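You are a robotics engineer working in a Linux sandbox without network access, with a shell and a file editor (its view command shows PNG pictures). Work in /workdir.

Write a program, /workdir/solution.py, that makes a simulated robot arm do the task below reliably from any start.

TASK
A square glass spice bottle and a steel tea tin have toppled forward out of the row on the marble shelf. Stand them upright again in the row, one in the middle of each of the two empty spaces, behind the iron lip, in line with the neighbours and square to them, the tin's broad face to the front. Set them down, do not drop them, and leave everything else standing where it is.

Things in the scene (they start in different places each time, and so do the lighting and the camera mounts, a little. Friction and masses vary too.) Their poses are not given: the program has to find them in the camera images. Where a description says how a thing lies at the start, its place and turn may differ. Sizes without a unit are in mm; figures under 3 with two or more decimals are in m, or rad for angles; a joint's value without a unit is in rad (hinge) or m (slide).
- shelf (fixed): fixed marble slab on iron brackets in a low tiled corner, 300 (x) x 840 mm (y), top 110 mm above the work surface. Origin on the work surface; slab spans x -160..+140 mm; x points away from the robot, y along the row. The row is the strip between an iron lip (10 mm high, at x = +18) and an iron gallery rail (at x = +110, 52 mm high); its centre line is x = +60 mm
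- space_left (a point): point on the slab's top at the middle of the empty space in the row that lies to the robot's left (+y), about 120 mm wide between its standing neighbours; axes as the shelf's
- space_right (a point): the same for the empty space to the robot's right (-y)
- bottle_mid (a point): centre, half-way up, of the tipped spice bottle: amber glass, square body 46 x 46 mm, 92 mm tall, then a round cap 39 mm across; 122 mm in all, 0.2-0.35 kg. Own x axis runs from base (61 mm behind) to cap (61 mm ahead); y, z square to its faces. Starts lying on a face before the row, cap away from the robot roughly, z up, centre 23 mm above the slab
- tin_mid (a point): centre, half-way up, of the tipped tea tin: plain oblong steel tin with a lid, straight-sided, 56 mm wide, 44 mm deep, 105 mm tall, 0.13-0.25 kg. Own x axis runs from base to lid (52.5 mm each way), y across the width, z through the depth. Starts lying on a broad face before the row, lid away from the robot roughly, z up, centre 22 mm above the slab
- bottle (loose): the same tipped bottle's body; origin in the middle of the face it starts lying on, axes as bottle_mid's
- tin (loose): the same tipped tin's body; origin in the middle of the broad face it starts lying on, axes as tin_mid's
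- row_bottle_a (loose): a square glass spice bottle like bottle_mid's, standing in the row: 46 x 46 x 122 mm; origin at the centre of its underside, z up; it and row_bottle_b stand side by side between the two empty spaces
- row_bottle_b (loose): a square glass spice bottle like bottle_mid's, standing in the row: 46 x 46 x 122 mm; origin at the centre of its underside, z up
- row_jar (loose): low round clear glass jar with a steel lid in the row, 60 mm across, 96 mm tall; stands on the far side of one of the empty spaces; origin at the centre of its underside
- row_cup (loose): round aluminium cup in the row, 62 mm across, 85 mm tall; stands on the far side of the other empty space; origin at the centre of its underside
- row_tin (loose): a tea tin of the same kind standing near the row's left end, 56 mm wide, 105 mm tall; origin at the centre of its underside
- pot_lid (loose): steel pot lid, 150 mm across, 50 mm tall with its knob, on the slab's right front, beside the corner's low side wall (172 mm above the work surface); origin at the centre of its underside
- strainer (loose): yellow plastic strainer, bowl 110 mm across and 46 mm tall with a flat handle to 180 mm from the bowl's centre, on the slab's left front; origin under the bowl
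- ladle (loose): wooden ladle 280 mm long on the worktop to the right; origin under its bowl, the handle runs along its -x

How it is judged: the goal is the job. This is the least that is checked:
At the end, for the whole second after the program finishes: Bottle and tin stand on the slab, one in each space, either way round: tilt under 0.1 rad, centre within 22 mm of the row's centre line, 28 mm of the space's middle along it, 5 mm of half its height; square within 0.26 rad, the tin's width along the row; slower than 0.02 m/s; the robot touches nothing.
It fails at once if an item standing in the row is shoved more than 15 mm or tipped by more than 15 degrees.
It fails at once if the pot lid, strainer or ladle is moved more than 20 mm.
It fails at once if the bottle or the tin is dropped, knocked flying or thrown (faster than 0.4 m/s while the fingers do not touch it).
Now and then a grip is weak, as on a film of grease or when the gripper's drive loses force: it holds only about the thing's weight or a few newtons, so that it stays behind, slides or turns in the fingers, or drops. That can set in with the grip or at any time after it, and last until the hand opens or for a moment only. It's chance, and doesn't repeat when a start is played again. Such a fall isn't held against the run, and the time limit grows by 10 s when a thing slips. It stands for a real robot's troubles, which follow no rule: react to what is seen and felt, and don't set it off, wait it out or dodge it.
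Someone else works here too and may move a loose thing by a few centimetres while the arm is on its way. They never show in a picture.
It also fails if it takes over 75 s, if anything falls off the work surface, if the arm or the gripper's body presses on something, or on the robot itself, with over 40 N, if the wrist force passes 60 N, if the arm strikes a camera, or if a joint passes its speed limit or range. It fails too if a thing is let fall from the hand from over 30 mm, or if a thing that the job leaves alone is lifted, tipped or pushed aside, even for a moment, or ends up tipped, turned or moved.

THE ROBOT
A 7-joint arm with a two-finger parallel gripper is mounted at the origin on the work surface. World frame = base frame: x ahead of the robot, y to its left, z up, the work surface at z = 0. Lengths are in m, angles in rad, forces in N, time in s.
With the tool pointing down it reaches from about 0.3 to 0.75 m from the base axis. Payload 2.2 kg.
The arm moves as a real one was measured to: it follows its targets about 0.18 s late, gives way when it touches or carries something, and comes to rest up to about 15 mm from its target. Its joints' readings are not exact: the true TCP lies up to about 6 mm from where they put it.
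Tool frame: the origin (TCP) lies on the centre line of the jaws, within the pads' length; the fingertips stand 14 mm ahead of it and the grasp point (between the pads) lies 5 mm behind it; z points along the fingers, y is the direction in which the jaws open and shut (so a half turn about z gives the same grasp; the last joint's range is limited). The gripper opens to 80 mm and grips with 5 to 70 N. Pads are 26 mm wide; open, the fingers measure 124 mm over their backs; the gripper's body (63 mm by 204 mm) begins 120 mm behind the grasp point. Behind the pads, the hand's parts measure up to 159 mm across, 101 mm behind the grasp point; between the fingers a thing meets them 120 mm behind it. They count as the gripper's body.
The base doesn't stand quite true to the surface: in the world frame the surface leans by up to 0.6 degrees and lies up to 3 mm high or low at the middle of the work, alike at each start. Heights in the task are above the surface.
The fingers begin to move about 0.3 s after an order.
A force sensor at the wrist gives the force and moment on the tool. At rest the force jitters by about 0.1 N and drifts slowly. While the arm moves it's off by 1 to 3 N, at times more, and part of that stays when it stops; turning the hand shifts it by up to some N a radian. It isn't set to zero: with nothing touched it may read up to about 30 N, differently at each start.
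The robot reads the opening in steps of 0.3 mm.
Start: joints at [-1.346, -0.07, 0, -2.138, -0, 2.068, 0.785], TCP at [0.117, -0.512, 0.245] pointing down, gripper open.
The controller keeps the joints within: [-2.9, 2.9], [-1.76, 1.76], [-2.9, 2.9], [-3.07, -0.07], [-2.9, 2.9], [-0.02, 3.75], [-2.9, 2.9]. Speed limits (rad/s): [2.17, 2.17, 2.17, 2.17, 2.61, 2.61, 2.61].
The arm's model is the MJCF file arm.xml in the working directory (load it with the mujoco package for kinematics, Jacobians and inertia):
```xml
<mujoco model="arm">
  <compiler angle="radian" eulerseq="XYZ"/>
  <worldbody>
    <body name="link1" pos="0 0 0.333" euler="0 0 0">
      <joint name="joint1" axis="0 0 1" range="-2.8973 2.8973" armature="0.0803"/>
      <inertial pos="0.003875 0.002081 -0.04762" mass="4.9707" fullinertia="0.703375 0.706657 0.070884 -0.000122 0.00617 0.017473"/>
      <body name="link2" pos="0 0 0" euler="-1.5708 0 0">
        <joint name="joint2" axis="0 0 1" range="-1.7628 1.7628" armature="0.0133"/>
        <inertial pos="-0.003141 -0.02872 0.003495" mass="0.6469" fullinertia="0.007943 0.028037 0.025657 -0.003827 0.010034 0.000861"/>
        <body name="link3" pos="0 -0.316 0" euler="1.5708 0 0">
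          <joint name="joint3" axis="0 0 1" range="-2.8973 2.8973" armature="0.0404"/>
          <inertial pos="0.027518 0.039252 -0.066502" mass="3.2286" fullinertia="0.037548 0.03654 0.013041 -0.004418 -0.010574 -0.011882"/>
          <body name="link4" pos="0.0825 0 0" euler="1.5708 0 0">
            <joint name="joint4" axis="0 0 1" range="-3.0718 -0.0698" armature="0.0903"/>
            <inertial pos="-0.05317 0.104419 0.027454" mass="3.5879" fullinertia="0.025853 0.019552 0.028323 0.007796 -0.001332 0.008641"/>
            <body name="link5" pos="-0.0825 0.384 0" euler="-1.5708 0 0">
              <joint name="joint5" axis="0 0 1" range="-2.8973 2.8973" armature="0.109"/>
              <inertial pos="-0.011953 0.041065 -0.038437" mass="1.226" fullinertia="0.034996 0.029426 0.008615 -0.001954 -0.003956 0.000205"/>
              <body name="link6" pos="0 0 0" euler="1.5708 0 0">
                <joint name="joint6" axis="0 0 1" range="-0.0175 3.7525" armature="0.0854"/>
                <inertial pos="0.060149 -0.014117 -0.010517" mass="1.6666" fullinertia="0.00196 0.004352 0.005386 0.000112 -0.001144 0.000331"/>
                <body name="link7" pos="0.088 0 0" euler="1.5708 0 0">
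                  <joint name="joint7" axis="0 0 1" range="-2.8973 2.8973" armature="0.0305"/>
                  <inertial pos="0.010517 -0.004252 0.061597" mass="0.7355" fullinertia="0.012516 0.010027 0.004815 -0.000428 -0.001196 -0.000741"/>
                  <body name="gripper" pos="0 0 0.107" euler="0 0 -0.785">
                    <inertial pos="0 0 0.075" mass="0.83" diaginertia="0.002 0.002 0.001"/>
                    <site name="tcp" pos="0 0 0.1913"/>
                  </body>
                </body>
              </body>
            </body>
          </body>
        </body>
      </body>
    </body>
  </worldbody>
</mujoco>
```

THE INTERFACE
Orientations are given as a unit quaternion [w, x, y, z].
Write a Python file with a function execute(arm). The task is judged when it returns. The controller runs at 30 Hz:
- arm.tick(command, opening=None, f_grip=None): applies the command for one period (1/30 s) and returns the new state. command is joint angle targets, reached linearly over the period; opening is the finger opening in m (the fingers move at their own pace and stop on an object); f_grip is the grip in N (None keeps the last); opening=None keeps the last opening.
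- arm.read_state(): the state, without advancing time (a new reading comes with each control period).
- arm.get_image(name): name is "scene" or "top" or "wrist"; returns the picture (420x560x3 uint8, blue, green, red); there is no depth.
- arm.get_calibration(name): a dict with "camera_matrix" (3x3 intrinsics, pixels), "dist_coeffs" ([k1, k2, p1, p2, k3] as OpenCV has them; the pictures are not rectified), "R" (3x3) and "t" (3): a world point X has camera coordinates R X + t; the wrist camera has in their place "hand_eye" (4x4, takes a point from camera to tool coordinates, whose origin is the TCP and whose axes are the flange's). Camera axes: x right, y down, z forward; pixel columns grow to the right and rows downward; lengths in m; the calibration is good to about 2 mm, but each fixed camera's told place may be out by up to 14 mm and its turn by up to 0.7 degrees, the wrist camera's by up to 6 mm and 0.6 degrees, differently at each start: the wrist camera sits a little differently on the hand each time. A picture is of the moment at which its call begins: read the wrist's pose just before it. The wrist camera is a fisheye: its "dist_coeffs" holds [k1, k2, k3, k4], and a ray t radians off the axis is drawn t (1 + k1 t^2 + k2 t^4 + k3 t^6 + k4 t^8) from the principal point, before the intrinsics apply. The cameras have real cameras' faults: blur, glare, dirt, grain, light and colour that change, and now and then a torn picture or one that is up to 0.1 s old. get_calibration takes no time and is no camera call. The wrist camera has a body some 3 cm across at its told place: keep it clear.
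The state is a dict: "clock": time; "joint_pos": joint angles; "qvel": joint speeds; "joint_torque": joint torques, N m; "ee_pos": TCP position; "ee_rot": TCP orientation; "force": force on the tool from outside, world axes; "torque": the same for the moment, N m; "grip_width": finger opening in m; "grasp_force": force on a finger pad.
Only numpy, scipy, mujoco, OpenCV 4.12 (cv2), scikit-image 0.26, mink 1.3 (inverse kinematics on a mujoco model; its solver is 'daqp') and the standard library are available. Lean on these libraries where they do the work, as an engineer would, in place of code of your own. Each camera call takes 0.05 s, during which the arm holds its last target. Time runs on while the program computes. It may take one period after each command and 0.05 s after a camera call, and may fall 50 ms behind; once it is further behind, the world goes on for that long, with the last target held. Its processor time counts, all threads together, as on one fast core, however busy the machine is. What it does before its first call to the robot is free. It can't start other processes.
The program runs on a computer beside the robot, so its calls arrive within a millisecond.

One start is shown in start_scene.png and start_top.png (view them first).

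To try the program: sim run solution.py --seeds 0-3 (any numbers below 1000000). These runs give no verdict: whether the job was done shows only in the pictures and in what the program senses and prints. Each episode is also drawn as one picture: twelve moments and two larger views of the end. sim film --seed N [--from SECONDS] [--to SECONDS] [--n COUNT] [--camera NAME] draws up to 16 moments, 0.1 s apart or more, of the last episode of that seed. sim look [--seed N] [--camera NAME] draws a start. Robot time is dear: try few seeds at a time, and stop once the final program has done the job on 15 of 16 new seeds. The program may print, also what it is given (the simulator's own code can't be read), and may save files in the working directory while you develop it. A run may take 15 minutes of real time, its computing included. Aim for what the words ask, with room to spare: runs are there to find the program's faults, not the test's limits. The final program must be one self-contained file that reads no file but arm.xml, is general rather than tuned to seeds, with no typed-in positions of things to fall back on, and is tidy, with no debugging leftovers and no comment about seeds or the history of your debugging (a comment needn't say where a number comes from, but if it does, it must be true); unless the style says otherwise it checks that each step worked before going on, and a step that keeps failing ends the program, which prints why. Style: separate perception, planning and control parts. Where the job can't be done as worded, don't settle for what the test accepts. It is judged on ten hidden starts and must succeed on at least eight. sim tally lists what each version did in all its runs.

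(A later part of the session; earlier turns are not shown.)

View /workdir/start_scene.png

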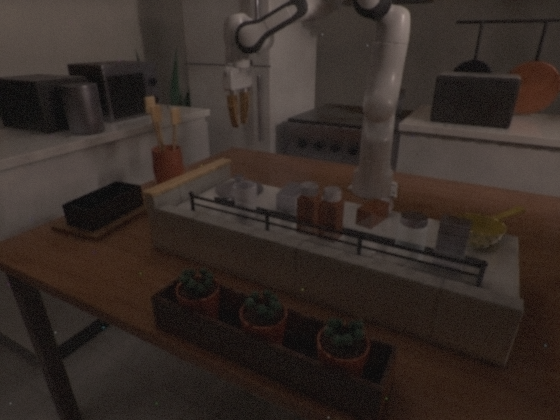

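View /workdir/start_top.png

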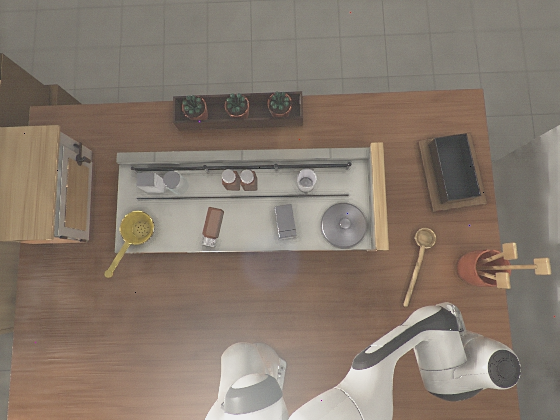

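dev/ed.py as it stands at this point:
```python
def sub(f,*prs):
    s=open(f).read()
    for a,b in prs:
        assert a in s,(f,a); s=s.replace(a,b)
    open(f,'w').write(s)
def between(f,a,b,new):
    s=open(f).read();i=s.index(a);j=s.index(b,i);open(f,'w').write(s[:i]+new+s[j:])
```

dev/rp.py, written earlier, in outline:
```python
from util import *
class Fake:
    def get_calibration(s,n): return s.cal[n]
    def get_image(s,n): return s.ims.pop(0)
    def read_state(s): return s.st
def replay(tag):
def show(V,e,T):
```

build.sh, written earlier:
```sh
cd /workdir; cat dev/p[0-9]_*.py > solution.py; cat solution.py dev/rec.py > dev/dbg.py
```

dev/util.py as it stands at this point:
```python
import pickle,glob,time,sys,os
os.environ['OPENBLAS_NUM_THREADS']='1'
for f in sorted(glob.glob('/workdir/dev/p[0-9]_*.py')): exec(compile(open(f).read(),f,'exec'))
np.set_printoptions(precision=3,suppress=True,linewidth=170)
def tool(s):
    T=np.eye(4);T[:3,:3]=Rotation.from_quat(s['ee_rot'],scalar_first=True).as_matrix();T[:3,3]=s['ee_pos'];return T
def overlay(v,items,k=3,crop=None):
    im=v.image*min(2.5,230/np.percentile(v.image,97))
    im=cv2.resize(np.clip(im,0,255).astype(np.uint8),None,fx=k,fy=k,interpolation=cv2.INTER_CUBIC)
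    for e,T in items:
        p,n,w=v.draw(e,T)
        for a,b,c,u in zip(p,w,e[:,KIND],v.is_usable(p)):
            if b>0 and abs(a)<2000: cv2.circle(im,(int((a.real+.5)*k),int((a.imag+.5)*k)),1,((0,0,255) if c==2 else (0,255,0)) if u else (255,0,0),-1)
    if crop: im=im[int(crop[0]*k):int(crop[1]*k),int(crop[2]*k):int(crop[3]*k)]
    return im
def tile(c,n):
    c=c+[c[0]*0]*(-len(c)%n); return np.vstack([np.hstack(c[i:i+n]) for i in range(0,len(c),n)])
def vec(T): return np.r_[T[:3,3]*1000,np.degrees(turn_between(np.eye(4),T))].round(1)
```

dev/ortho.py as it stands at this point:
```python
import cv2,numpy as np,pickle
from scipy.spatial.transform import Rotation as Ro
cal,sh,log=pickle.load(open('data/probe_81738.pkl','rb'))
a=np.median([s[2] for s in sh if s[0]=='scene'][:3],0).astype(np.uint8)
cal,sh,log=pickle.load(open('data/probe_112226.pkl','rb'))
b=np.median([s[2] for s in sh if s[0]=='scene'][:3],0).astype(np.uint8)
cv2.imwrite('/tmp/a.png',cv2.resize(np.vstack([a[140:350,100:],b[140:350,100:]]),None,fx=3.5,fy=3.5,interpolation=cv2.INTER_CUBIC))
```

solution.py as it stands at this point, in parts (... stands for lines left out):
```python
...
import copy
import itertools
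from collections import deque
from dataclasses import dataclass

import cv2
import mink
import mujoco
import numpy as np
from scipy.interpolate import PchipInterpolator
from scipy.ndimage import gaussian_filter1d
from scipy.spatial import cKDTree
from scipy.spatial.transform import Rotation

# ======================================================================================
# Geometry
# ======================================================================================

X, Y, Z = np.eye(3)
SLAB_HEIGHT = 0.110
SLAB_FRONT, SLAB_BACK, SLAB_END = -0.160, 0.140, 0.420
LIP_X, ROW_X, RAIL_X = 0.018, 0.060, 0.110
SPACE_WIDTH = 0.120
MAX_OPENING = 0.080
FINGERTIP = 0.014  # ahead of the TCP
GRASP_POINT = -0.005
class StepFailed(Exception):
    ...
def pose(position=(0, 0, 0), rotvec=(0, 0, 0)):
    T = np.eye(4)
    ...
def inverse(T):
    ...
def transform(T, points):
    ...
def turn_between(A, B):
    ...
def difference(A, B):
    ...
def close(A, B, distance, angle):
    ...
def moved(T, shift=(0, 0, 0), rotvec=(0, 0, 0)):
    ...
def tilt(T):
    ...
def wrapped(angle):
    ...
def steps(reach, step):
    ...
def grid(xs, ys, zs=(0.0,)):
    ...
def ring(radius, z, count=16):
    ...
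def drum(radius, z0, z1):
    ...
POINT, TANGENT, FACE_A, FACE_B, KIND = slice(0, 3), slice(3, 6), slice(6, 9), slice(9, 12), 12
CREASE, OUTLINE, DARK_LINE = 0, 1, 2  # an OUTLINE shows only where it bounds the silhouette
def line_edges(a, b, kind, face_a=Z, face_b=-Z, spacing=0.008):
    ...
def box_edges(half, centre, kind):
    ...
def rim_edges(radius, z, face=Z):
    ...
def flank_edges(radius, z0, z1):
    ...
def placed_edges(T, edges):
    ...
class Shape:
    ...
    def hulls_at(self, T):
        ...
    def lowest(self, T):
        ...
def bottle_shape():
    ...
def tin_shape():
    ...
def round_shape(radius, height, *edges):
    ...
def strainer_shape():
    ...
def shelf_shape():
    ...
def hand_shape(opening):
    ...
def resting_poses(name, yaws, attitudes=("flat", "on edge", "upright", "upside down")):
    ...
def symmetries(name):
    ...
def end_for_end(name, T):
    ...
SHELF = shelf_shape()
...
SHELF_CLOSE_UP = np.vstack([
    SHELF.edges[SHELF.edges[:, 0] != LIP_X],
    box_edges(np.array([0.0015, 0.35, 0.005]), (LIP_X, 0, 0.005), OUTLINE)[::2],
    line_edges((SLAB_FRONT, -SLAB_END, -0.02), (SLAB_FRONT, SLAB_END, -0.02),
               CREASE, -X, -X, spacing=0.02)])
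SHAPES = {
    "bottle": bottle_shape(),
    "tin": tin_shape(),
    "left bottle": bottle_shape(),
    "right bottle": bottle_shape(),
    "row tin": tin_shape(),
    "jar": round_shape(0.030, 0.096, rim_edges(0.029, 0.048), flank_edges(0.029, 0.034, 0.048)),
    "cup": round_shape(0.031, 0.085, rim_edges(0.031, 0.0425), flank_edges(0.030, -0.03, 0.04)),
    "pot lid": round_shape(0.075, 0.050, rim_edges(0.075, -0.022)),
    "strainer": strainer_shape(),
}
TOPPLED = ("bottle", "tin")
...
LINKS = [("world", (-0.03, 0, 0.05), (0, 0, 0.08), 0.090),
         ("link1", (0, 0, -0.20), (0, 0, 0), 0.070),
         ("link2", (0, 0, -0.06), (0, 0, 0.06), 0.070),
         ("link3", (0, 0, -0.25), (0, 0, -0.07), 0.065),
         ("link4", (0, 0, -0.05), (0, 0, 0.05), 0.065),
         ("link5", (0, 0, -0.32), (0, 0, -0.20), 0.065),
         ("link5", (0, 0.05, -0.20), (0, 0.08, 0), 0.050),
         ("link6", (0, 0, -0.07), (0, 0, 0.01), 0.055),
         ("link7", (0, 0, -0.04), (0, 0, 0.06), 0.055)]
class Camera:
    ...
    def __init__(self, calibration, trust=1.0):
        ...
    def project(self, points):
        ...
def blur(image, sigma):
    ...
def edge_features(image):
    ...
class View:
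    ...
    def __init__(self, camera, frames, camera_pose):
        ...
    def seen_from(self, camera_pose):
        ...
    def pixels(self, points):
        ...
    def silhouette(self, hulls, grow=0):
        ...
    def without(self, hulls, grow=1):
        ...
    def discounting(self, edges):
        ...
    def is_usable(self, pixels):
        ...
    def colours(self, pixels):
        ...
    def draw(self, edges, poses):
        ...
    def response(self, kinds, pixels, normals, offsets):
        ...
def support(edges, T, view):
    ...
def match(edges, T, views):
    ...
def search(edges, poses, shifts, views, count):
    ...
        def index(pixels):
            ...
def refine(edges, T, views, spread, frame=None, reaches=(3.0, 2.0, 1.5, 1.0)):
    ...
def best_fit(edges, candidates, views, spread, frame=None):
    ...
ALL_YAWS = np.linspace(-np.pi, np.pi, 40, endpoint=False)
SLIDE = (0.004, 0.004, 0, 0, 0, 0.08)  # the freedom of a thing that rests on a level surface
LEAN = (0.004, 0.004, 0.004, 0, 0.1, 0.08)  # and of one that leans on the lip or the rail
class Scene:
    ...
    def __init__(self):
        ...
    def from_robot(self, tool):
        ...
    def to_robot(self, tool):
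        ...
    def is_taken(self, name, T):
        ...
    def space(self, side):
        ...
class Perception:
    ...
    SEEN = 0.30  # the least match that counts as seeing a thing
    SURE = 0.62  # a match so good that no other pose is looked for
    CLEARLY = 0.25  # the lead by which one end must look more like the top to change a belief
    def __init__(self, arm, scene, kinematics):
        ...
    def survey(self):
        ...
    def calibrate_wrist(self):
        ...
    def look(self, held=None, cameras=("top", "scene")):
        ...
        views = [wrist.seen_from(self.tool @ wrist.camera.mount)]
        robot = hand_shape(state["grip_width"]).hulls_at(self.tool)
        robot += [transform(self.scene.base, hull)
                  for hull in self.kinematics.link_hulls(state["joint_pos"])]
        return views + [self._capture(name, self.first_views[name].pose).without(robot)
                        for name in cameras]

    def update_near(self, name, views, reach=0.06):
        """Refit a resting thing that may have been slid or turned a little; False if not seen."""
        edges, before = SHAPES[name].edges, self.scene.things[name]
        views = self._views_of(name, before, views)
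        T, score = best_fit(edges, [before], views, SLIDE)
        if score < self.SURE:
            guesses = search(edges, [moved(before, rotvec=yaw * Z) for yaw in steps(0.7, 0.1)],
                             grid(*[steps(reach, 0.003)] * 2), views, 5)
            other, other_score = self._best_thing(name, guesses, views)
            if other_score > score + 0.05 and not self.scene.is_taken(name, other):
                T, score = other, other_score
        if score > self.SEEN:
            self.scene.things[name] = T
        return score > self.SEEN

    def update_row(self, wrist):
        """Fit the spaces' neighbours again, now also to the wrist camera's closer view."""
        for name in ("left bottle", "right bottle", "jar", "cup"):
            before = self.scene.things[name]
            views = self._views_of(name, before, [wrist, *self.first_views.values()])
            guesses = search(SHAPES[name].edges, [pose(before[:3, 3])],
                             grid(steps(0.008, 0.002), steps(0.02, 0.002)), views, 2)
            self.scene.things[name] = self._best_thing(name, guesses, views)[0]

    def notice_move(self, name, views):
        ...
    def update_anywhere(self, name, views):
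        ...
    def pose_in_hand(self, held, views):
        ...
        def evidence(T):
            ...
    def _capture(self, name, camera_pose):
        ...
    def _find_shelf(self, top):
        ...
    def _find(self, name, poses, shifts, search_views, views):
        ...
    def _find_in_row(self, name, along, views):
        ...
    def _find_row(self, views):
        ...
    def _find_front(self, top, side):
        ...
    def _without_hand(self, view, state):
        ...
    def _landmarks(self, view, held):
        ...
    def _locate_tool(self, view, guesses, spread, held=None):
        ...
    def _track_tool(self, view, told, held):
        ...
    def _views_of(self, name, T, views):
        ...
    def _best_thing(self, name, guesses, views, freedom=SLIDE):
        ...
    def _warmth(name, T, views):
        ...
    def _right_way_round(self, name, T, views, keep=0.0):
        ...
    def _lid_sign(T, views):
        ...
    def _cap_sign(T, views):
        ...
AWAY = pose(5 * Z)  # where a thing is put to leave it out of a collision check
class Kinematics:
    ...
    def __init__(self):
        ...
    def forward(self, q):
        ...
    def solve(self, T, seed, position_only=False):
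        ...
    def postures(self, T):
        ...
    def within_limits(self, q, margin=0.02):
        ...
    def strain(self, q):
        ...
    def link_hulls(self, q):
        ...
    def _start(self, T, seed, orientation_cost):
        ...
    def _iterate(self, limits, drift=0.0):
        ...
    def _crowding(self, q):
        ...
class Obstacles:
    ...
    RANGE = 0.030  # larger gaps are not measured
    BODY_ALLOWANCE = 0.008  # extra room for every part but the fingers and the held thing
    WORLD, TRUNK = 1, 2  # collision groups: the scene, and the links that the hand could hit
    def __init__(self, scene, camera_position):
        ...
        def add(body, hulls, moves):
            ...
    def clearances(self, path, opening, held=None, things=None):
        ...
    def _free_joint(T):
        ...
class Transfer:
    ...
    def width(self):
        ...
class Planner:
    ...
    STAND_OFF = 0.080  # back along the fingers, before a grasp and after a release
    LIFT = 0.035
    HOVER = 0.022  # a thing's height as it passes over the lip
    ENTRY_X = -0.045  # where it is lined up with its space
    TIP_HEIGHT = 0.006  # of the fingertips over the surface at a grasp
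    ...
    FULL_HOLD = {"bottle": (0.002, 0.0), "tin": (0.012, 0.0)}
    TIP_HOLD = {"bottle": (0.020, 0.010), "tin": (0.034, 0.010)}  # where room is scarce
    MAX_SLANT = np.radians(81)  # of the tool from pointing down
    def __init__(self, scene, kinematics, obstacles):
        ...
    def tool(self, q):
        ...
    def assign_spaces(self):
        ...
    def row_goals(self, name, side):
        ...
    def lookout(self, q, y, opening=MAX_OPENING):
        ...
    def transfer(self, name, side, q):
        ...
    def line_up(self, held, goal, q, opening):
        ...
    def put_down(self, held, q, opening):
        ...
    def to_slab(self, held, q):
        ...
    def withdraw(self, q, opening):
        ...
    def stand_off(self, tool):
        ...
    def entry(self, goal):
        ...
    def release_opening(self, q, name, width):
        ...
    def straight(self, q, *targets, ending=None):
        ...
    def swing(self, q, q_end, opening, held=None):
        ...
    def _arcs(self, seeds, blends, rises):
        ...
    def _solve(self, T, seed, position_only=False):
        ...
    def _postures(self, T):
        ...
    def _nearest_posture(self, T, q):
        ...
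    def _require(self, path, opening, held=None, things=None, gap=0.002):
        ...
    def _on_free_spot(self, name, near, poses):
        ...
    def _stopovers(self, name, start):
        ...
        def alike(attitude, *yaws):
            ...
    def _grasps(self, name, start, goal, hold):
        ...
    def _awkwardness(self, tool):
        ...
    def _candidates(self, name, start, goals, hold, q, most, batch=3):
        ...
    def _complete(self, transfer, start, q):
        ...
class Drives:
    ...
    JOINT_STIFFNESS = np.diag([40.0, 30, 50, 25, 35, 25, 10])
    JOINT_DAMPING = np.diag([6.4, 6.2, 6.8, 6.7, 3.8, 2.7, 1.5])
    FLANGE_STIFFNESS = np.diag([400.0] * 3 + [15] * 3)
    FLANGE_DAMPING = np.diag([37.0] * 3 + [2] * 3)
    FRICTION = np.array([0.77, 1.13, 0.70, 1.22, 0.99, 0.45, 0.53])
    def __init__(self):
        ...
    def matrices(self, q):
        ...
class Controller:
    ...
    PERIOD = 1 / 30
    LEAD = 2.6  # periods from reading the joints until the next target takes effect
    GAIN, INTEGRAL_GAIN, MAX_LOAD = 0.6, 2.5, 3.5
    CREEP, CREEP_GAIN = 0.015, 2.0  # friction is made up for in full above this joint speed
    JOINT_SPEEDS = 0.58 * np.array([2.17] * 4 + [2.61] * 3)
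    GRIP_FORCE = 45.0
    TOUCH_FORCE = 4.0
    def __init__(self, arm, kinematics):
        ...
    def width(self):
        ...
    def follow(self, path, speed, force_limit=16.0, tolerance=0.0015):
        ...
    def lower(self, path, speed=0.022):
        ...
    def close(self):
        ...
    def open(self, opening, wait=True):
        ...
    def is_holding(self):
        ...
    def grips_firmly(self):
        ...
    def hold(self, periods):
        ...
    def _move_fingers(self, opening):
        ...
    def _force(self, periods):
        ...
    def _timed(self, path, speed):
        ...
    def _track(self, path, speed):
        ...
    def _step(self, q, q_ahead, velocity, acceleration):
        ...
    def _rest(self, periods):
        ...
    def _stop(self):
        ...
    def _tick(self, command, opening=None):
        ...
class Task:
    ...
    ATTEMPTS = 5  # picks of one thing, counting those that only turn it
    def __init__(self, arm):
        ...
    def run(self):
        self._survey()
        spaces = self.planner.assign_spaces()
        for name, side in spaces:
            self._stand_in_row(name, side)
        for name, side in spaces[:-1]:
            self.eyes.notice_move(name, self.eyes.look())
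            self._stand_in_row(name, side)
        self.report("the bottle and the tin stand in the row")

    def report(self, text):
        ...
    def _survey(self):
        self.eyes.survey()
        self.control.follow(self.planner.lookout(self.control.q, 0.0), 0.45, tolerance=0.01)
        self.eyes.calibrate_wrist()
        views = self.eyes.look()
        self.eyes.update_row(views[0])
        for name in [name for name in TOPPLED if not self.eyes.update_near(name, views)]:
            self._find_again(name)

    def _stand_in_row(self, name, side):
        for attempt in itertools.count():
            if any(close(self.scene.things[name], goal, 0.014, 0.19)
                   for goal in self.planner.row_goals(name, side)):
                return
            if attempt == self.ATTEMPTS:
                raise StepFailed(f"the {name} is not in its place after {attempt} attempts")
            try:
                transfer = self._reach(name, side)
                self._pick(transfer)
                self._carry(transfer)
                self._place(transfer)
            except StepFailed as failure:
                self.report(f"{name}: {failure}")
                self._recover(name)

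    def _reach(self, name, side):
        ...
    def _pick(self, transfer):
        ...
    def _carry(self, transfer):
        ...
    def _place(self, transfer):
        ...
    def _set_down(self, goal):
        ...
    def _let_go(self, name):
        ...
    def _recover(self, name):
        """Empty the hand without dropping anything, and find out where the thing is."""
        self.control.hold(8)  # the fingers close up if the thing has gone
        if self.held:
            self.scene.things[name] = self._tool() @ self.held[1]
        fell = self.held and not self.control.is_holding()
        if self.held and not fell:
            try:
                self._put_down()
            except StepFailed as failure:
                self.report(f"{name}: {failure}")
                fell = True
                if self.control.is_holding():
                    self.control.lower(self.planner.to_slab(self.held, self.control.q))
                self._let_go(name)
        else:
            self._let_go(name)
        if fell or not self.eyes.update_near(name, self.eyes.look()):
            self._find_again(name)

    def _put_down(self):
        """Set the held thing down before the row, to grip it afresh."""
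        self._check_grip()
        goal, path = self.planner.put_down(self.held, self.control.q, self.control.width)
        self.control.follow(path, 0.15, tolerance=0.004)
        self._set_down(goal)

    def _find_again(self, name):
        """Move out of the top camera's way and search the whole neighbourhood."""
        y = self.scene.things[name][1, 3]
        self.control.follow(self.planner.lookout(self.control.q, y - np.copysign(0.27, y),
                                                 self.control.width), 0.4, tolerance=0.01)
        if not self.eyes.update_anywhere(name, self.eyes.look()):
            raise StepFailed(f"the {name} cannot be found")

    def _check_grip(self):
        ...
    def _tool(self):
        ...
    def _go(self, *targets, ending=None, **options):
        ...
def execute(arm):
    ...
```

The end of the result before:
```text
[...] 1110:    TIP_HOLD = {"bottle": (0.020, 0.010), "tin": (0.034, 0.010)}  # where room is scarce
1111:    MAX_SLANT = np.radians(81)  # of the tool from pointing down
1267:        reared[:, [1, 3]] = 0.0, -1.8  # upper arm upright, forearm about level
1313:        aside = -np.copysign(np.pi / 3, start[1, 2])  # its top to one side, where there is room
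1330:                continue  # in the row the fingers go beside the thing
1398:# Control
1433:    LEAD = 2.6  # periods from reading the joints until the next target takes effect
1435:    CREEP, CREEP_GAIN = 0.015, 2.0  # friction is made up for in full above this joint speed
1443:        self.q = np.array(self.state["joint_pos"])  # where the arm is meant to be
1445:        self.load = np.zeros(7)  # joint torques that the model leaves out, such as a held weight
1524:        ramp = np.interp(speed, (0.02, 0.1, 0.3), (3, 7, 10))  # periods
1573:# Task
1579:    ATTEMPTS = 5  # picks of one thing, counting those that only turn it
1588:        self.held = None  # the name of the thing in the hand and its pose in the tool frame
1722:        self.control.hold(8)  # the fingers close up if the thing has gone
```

```bash
cd /workdir; python3 - <<'E'
import sys;sys.path.insert(0,'dev')
from ed import *
sub('dev/p0_common.py',("from scipy.spatial import cKDTree\n",""))
sub('dev/util.py',("np.set_print","from scipy.spatial import cKDTree\nnp.set_print"))
sub('dev/p2_perception.py',('''            self.scene.things[name] = self._best_thing(name, guesses, views)[0]

''','''            self.scene.things[name], score = self._best_thing(name, guesses, views)
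            if score < self.SEEN / 2:
                raise StepFailed(f"the {name} in the row is not in sight")

    def update_lid_end(self, wrist):
        """Check from close by which end of the tin has the lid; its seam can be faint from afar."""
        things = self.scene.things
        things["tin"] = self._right_way_round("tin", things["tin"], [wrist], 2 * self.CLEARLY)

'''))
sub('dev/p5_task.py',('''            self._find_again(name)

    def _stand_in_row''','''            self._find_again(name)
        self.eyes.update_lid_end(views[0])

    def _retry(self, step):
        """Run a step that only takes pictures, up to three times."""
        for _ in range(2):
            try:
                return step()
            except StepFailed as failure:
                self.report(failure)
        return step()

    def _is_in_place(self, name, side):
        T = self.scene.things[name]
        return tilt(T) < 0.06 and any(close(T, goal, 0.014, 0.19)
                                      for goal in self.planner.row_goals(name, side))

    def _stand_in_row'''),("        self.eyes.survey()","        self._retry(self.eyes.survey)"),("        self.eyes.calibrate_wrist()","        self._retry(self.eyes.calibrate_wrist)"),
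('''            if any(close(self.scene.things[name], goal, 0.014, 0.19)
                   for goal in self.planner.row_goals(name, side)):
''','''            if self._is_in_place(name, side):
'''),
('''        self.report("the bottle and the tin stand in the row")
''','''        for name, side in spaces:
            distance, angle = min(difference(self.scene.things[name], goal)
                                  for goal in self.planner.row_goals(name, side))
            self.report(f"the {name} stands {1000 * distance:.0f} mm from the middle of its space, "
                        f"{np.degrees(angle):.0f} degrees from square")
'''))
E
sh dev/build.sh; cat > dev/t14.py <<'E'
from rp import *
for f in glob.glob('data/run_*.pkl'):
  for c,P,V in replay(f[9:-4]):
    if c['name']=='update_near' and c['args'][0]=='tin': T=c['after']['tin'];print(round(P._lid_sign(T,V[:1]),2),round(P._lid_sign(end_for_end('tin',T),V[:1]),2),end=' | ');break
E
python3 dev/t14.py; echo; md5sum solution.py; sim run solution.py --seeds 1000-1007
```

```text
0.86 -0.01 | 0.54 -0.05 | 0.8 -0.08 | 0.9 -0.06 | 0.9 -0.0 | 0.78 -0.08 | 0.82 -0.06 | 0.91 -0.09 | 0.83 0.01 | 0.88 -0.03 | 0.87 0.0 | 
98bd2a8ebc9562f577eb0b5163582d6a  solution.py
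seed 1000: ran (55.51 s, 1.59 s of it while the program computed)
  peaks (forces smoothed over 0.04 s; joint_speed as a share of its limit): {'wrist_N': 4.17, 'joint_speed': 0.58}
  printed:
     30.1 s: tin: it slid in the fingers as it was lifted
     54.2 s: the bottle stands 2 mm from the middle of its space, 0 degrees from square
     54.2 s: the tin stands 4 mm from the middle of its space, 0 degrees from square
seed 1001: ran (42.95 s, 1.82 s of it while the program computed)
  peaks (forces smoothed over 0.04 s; joint_speed as a share of its limit): {'wrist_N': 4.6, 'joint_speed': 0.63}
  printed:
     41.6 s: the tin stands 2 mm from the middle of its space, 2 degrees from square
     41.6 s: the bottle stands 4 mm from the middle of its space, 2 degrees from square
seed 1002: ran (43.2 s, 1.7 s of it while the program computed)
  peaks (forces smoothed over 0.04 s; joint_speed as a share of its limit): {'wrist_N': 4.15, 'joint_speed': 0.67}
  printed:
     41.9 s: the tin stands 3 mm from the middle of its space, 3 degrees from square
     41.9 s: the bottle stands 9 mm from the middle of its space, 3 degrees from square
seed 1003: ran (42.72 s, 1.58 s of it while the program computed)
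  peaks (forces smoothed over 0.04 s; joint_speed as a share of its limit): {'wrist_N': 3.82, 'joint_speed': 0.58}
  printed:
     41.4 s: the tin stands 4 mm from the middle of its space, 1 degrees from square
     41.4 s: the bottle stands 3 mm from the middle of its space, 2 degrees from square
seed 1004: ran (43.07 s, 1.37 s of it while the program computed)
  peaks (forces smoothed over 0.04 s; joint_speed as a share of its limit): {'wrist_N': 3.57, 'joint_speed': 0.58}
  printed:
     41.8 s: the tin stands 2 mm from the middle of its space, 1 degrees from square
     41.8 s: the bottle stands 6 mm from the middle of its space, 3 degrees from square
seed 1005: ran (42.81 s, 1.38 s of it while the program computed)
  peaks (forces smoothed over 0.04 s; joint_speed as a share of its limit): {'wrist_N': 4.57, 'joint_speed': 0.59}
  printed:
     41.5 s: the tin stands 2 mm from the middle of its space, 2 degrees from square
     41.5 s: the bottle stands 2 mm from the middle of its space, 4 degrees from square
seed 1006: ran (43.41 s, 1.48 s of it while the program computed)
  peaks (forces smoothed over 0.04 s; joint_speed as a share of its limit): {'wrist_N': 4.28, 'joint_speed': 0.72}
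  printed:
     42.1 s: the bottle stands 5 mm from the middle of its space, 1 degrees from square
     42.1 s: the tin stands 4 mm from the middle of its space, 1 degrees from square
seed 1007: ran (43.82 s, 1.38 s of it while the program computed)
  peaks (forces smoothed over 0.04 s; joint_speed as a share of its limit): {'wrist_N': 3.74, 'joint_speed': 0.58}
  printed:
     42.5 s: the tin stands 3 mm from the middle of its space, 2 degrees from square
     42.5 s: the bottle stands 7 mm from the middle of its space, 5 degrees from square
seed 1000 drawn, picture: /workdir/pics/film_28_1000.png
seed 1001 drawn, picture: /workdir/pics/film_28_1001.png
seed 1002 drawn, picture: /workdir/pics/film_28_1002.png
seed 1003 drawn, picture: /workdir/pics/film_28_1003.png
seed 1004 drawn, picture: /workdir/pics/film_28_1004.png
seed 1005 drawn, picture: /workdir/pics/film_28_1005.png
seed 1006 drawn, picture: /workdir/pics/film_28_1006.png
seed 1007 drawn, picture: /workdir/pics/film_28_1007.png
8 run
```

```bash
cd /workdir; sim run solution.py --seeds 1008-1015 | grep -v drawn; python3 - <<'E'
import cv2,glob,numpy as np
a=[];b=[]
for s in range(1000,1016):
    im=cv2.imread(glob.glob(f'pics/film_*_{s}.png')[0])
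    t=cv2.resize(im[805:975,690:1050],None,fx=1.35,fy=1.35,interpolation=cv2.INTER_CUBIC)
    u=cv2.resize(im[525:615,960:1200],(t.shape[1],182),interpolation=cv2.INTER_CUBIC)
    c=np.vstack([t,u]);cv2.putText(c,str(s),(4,18),0,.6,(0,255,255),2);a.append(c)
cv2.imwrite('/tmp/a.png',np.vstack([np.hstack(a[i:i+4]) for i in range(0,16,4)]))
E
```

View /tmp/a.png

```text
seed 1008: stopped at 75.00 s: out of time (75.0 s, 2.81 s of it while the program computed)
  peaks (forces smoothed over 0.04 s; joint_speed as a share of its limit): {'wrist_N': 4.15, 'joint_speed': 0.58}
  printed:
     30.2 s: bottle: it slid in the fingers as it was lifted
     35.7 s: bottle: it does not rest level on the slab yet
     38.5 s: bottle: it does not rest level on the slab yet
     41.3 s: bottle: it does not rest level on the slab yet
     42.2 s: bottle: it will not rest level on the slab
     56.8 s: bottle: it slid in the fingers as it was lifted
     62.3 s: bottle: it does not rest level on the slab yet
     65.1 s: bottle: it does not rest level on the slab yet
     67.8 s: bottle: it does not rest level on the slab yet
     68.8 s: bottle: it will not rest level on the slab
seed 1009: ran (42.94 s, 1.38 s of it while the program computed)
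  peaks (forces smoothed over 0.04 s; joint_speed as a share of its limit): {'wrist_N': 3.15, 'joint_speed': 0.58}
  printed:
     41.6 s: the bottle stands 4 mm from the middle of its space, 3 degrees from square
     41.6 s: the tin stands 3 mm from the middle of its space, 0 degrees from square
seed 1010: ran (42.94 s, 1.48 s of it while the program computed)
  peaks (forces smoothed over 0.04 s; joint_speed as a share of its limit): {'wrist_N': 3.42, 'joint_speed': 0.58}
  printed:
     41.6 s: the tin stands 3 mm from the middle of its space, 2 degrees from square
     41.6 s: the bottle stands 7 mm from the middle of its space, 4 degrees from square
seed 1011: ran (71.3 s, 2.68 s of it while the program computed)
  peaks (forces smoothed over 0.04 s; joint_speed as a share of its limit): {'wrist_N': 6.46, 'joint_speed': 0.58}
  printed:
     11.8 s: tin: it slipped in the fingers
     45.4 s: bottle: it slid in the fingers as it was lifted
     70.0 s: the tin stands 5 mm from the middle of its space, 3 degrees from square
     70.0 s: the bottle stands 6 mm from the middle of its space, 3 degrees from square
seed 1012: ran (41.63 s, 1.62 s of it while the program computed)
  peaks (forces smoothed over 0.04 s; joint_speed as a share of its limit): {'wrist_N': 3.64, 'joint_speed': 0.58}
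  printed:
     40.3 s: the bottle stands 9 mm from the middle of its space, 4 degrees from square
     40.3 s: the tin stands 3 mm from the middle of its space, 3 degrees from square
seed 1013: ran (42.08 s, 1.52 s of it while the program computed)
  peaks (forces smoothed over 0.04 s; joint_speed as a share of its limit): {'wrist_N': 3.1, 'joint_speed': 0.58}
  printed:
     40.8 s: the bottle stands 4 mm from the middle of its space, 1 degrees from square
     40.8 s: the tin stands 13 mm from the middle of its space, 3 degrees from square
seed 1014: ran (42.33 s, 1.79 s of it while the program computed)
  peaks (forces smoothed over 0.04 s; joint_speed as a share of its limit): {'wrist_N': 3.78, 'joint_speed': 0.58}
  printed:
     41.0 s: the tin stands 2 mm from the middle of its space, 2 degrees from square
     41.0 s: the bottle stands 3 mm from the middle of its space, 3 degrees from square
seed 1015: ran (43.21 s, 1.48 s of it while the program computed)
  peaks (forces smoothed over 0.04 s; joint_speed as a share of its limit): {'wrist_N': 3.67, 'joint_speed': 0.58}
  printed:
     41.9 s: the tin stands 5 mm from the middle of its space, 2 degrees from square
     41.9 s: the bottle stands 5 mm from the middle of its space, 0 degrees from square
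8 run
```

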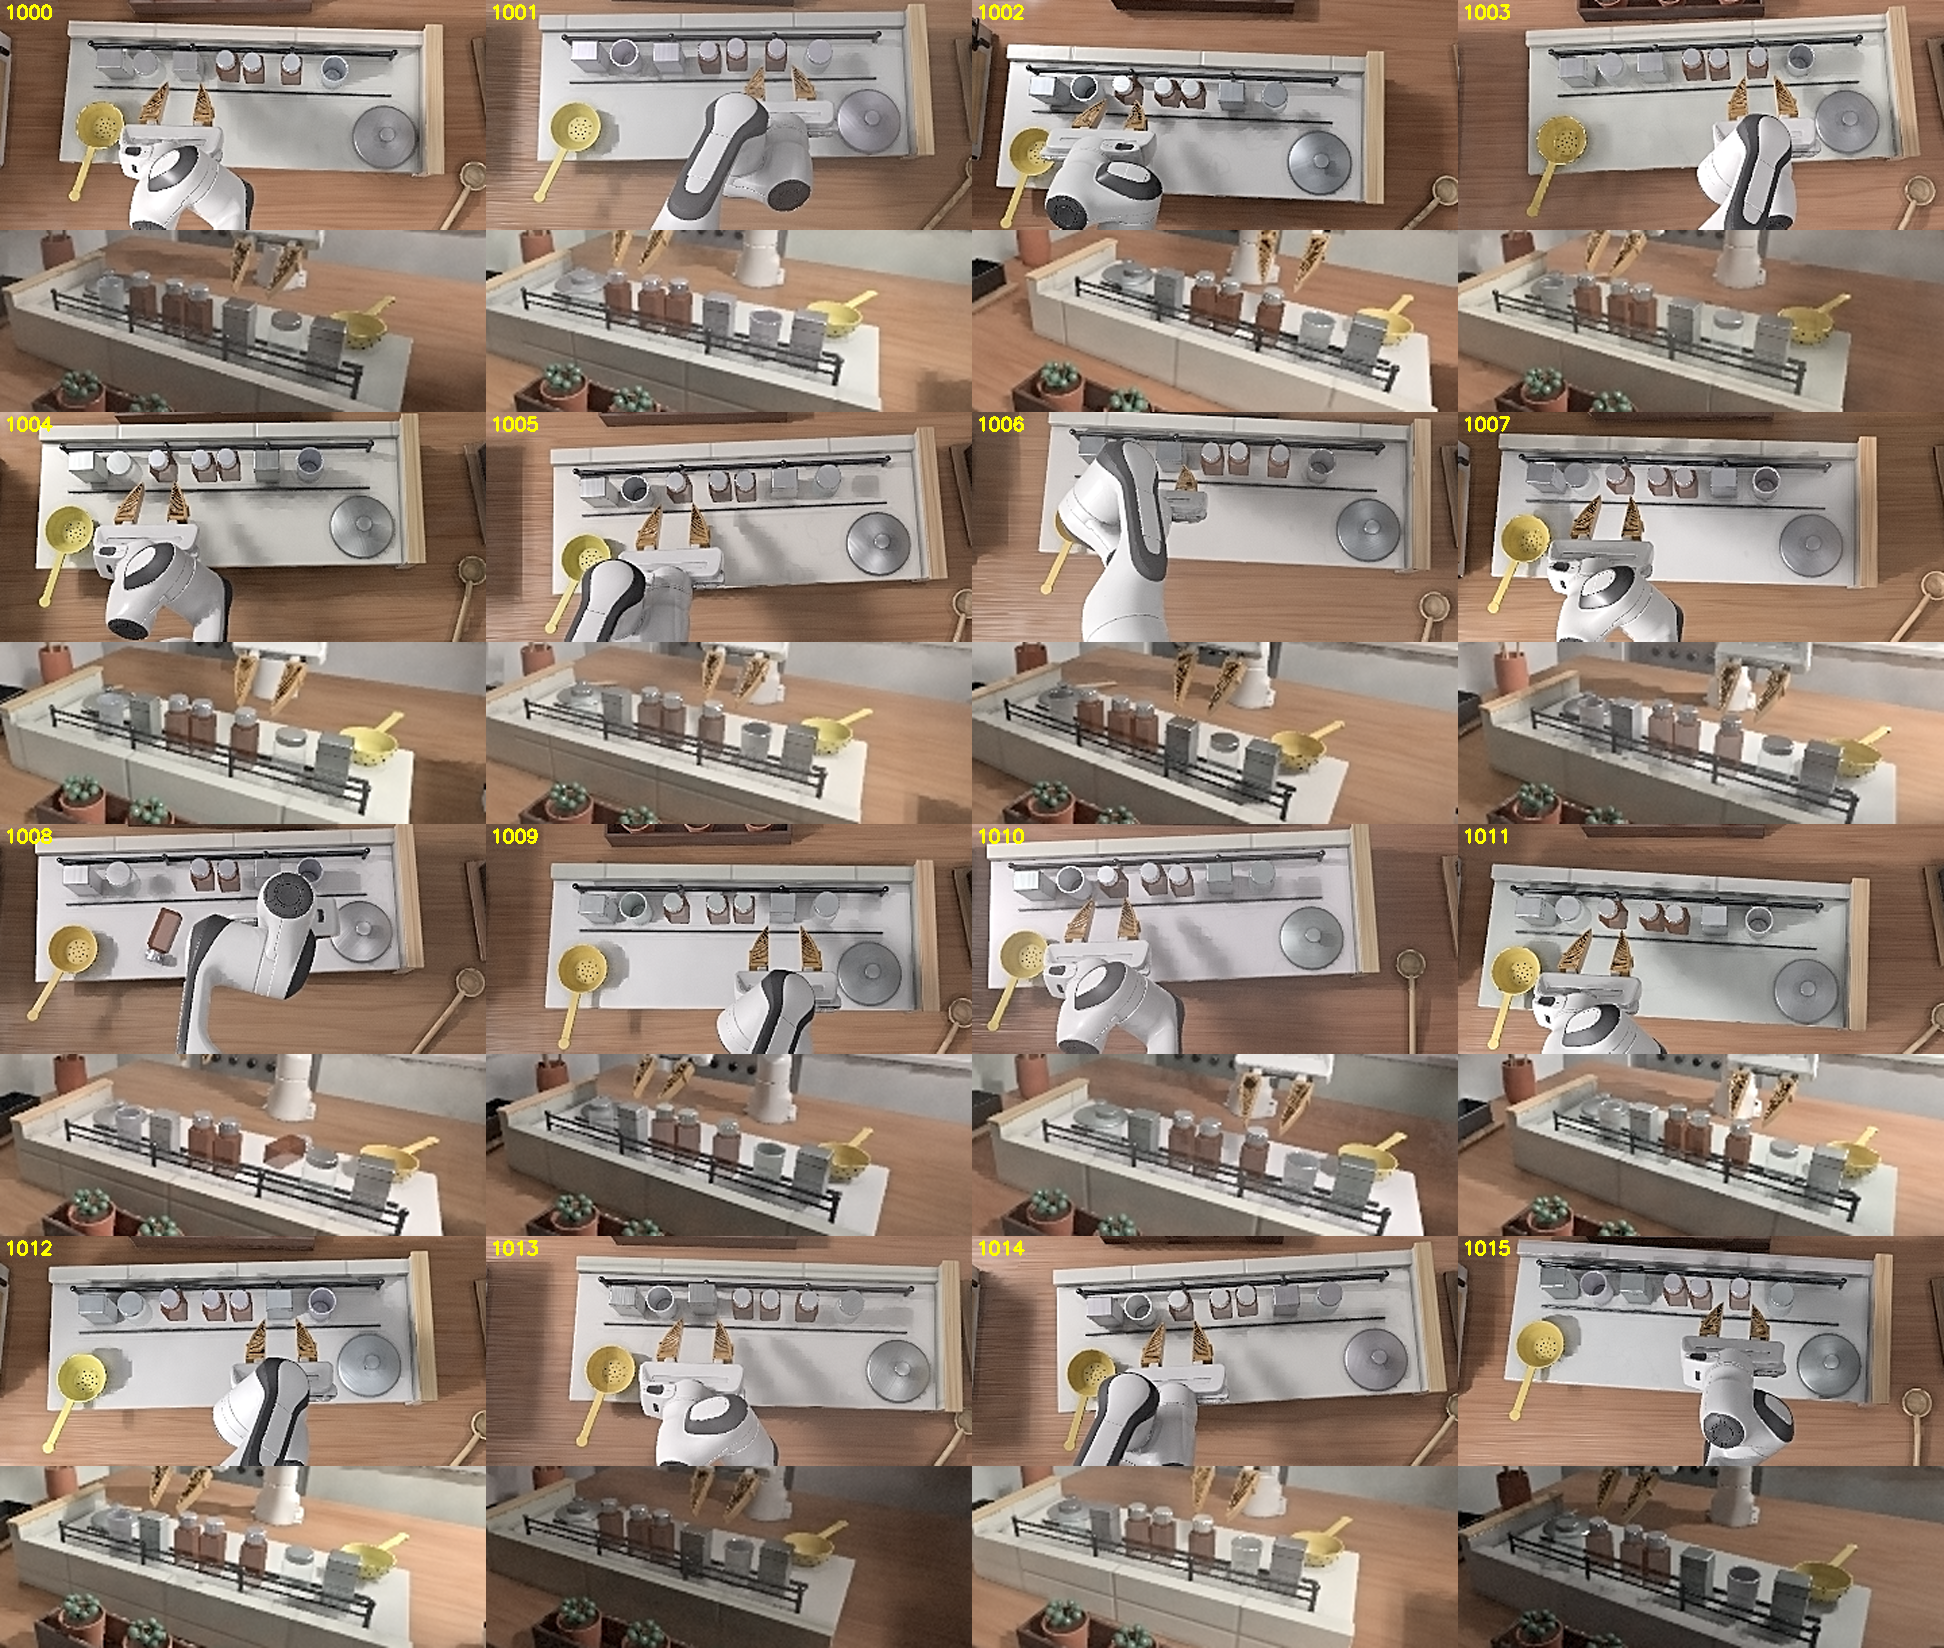

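```bash
cd /workdir; cp $(sim film --seed 1008 --from 28 --to 44 --n 12 --camera wrist | grep -o '/workdir.*png') /tmp/a.png; cp $(sim film --seed 1011 --from 10.6 --to 13.4 --n 8 --camera wrist | grep -o '/workdir.*png') /tmp/b.png; md5sum solution.py; sim tally
```

View /tmp/a.png

View /tmp/b.png

```text
98bd2a8ebc9562f577eb0b5163582d6a  solution.py
version 1, dev/probe.py: 2 runs, on seeds 0-1; peak wrist force 1 N, highest fall 0 mm, largest shift of a thing to be left alone 0 mm
version 2, dev/dbg.py: 2 runs, on seeds 1-2; peak wrist force 5 N, highest fall 0 mm, largest shift of a thing to be left alone 0 mm
version 3, dev/dbg.py: 4 runs, on seeds 0,3-4,22; peak wrist force 4 N, highest fall 0 mm, largest shift of a thing to be left alone 0 mm
version 4, dev/dbg.py: 4 runs, on seeds 5-8; peak wrist force 4 N, highest fall 0 mm, largest shift of a thing to be left alone 0 mm
version 5, dev/inj.py: 2 runs, on seeds 6,8; peak wrist force 5 N, highest fall 0 mm, largest shift of a thing to be left alone 0 mm
version 6, dev/inj.py: 1 runs, on seeds 9; peak wrist force 3 N, highest fall 4 mm, largest shift of a thing to be left alone 0 mm
version 7, dev/inj.py: 1 runs, on seeds 10; peak wrist force 4 N, highest fall 17 mm, largest shift of a thing to be left alone 0 mm
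version 8, dev/inj.py: 1 runs, on seeds 11; peak wrist force 4 N, highest fall 11 mm, largest shift of a thing to be left alone 0 mm
version 9, dev/inj.py: 1 runs, on seeds 11; peak wrist force 4 N, highest fall 15 mm, largest shift of a thing to be left alone 0 mm
version 10, dev/inj.py: 1 runs, on seeds 11; peak wrist force 3 N, highest fall 2 mm, largest shift of a thing to be left alone 0 mm
version 11, dev/inj.py: 1 runs, on seeds 11; peak wrist force 4 N, highest fall 4 mm, largest shift of a thing to be left alone 0 mm
version 12, solution.py as it stands: 16 runs, on seeds 1000-1015; peak wrist force 6 N, highest fall 1 mm, largest shift of a thing to be left alone 0 mm
```

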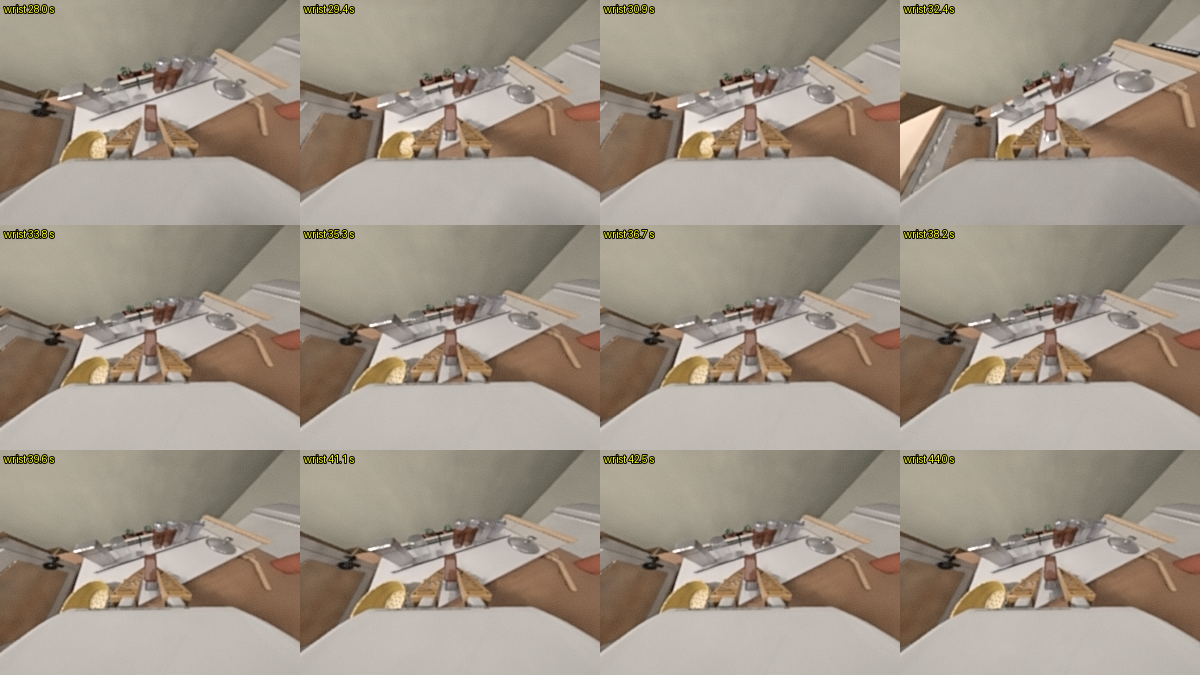

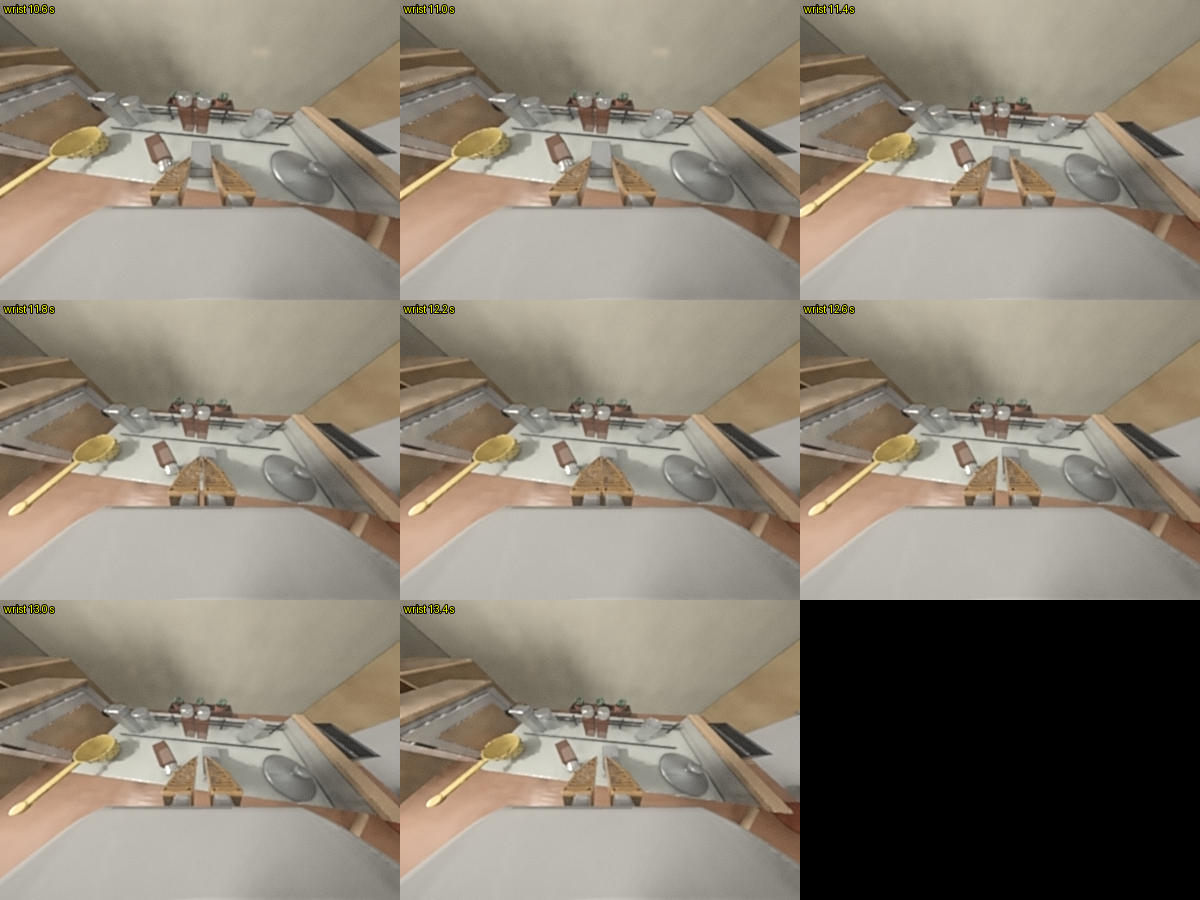

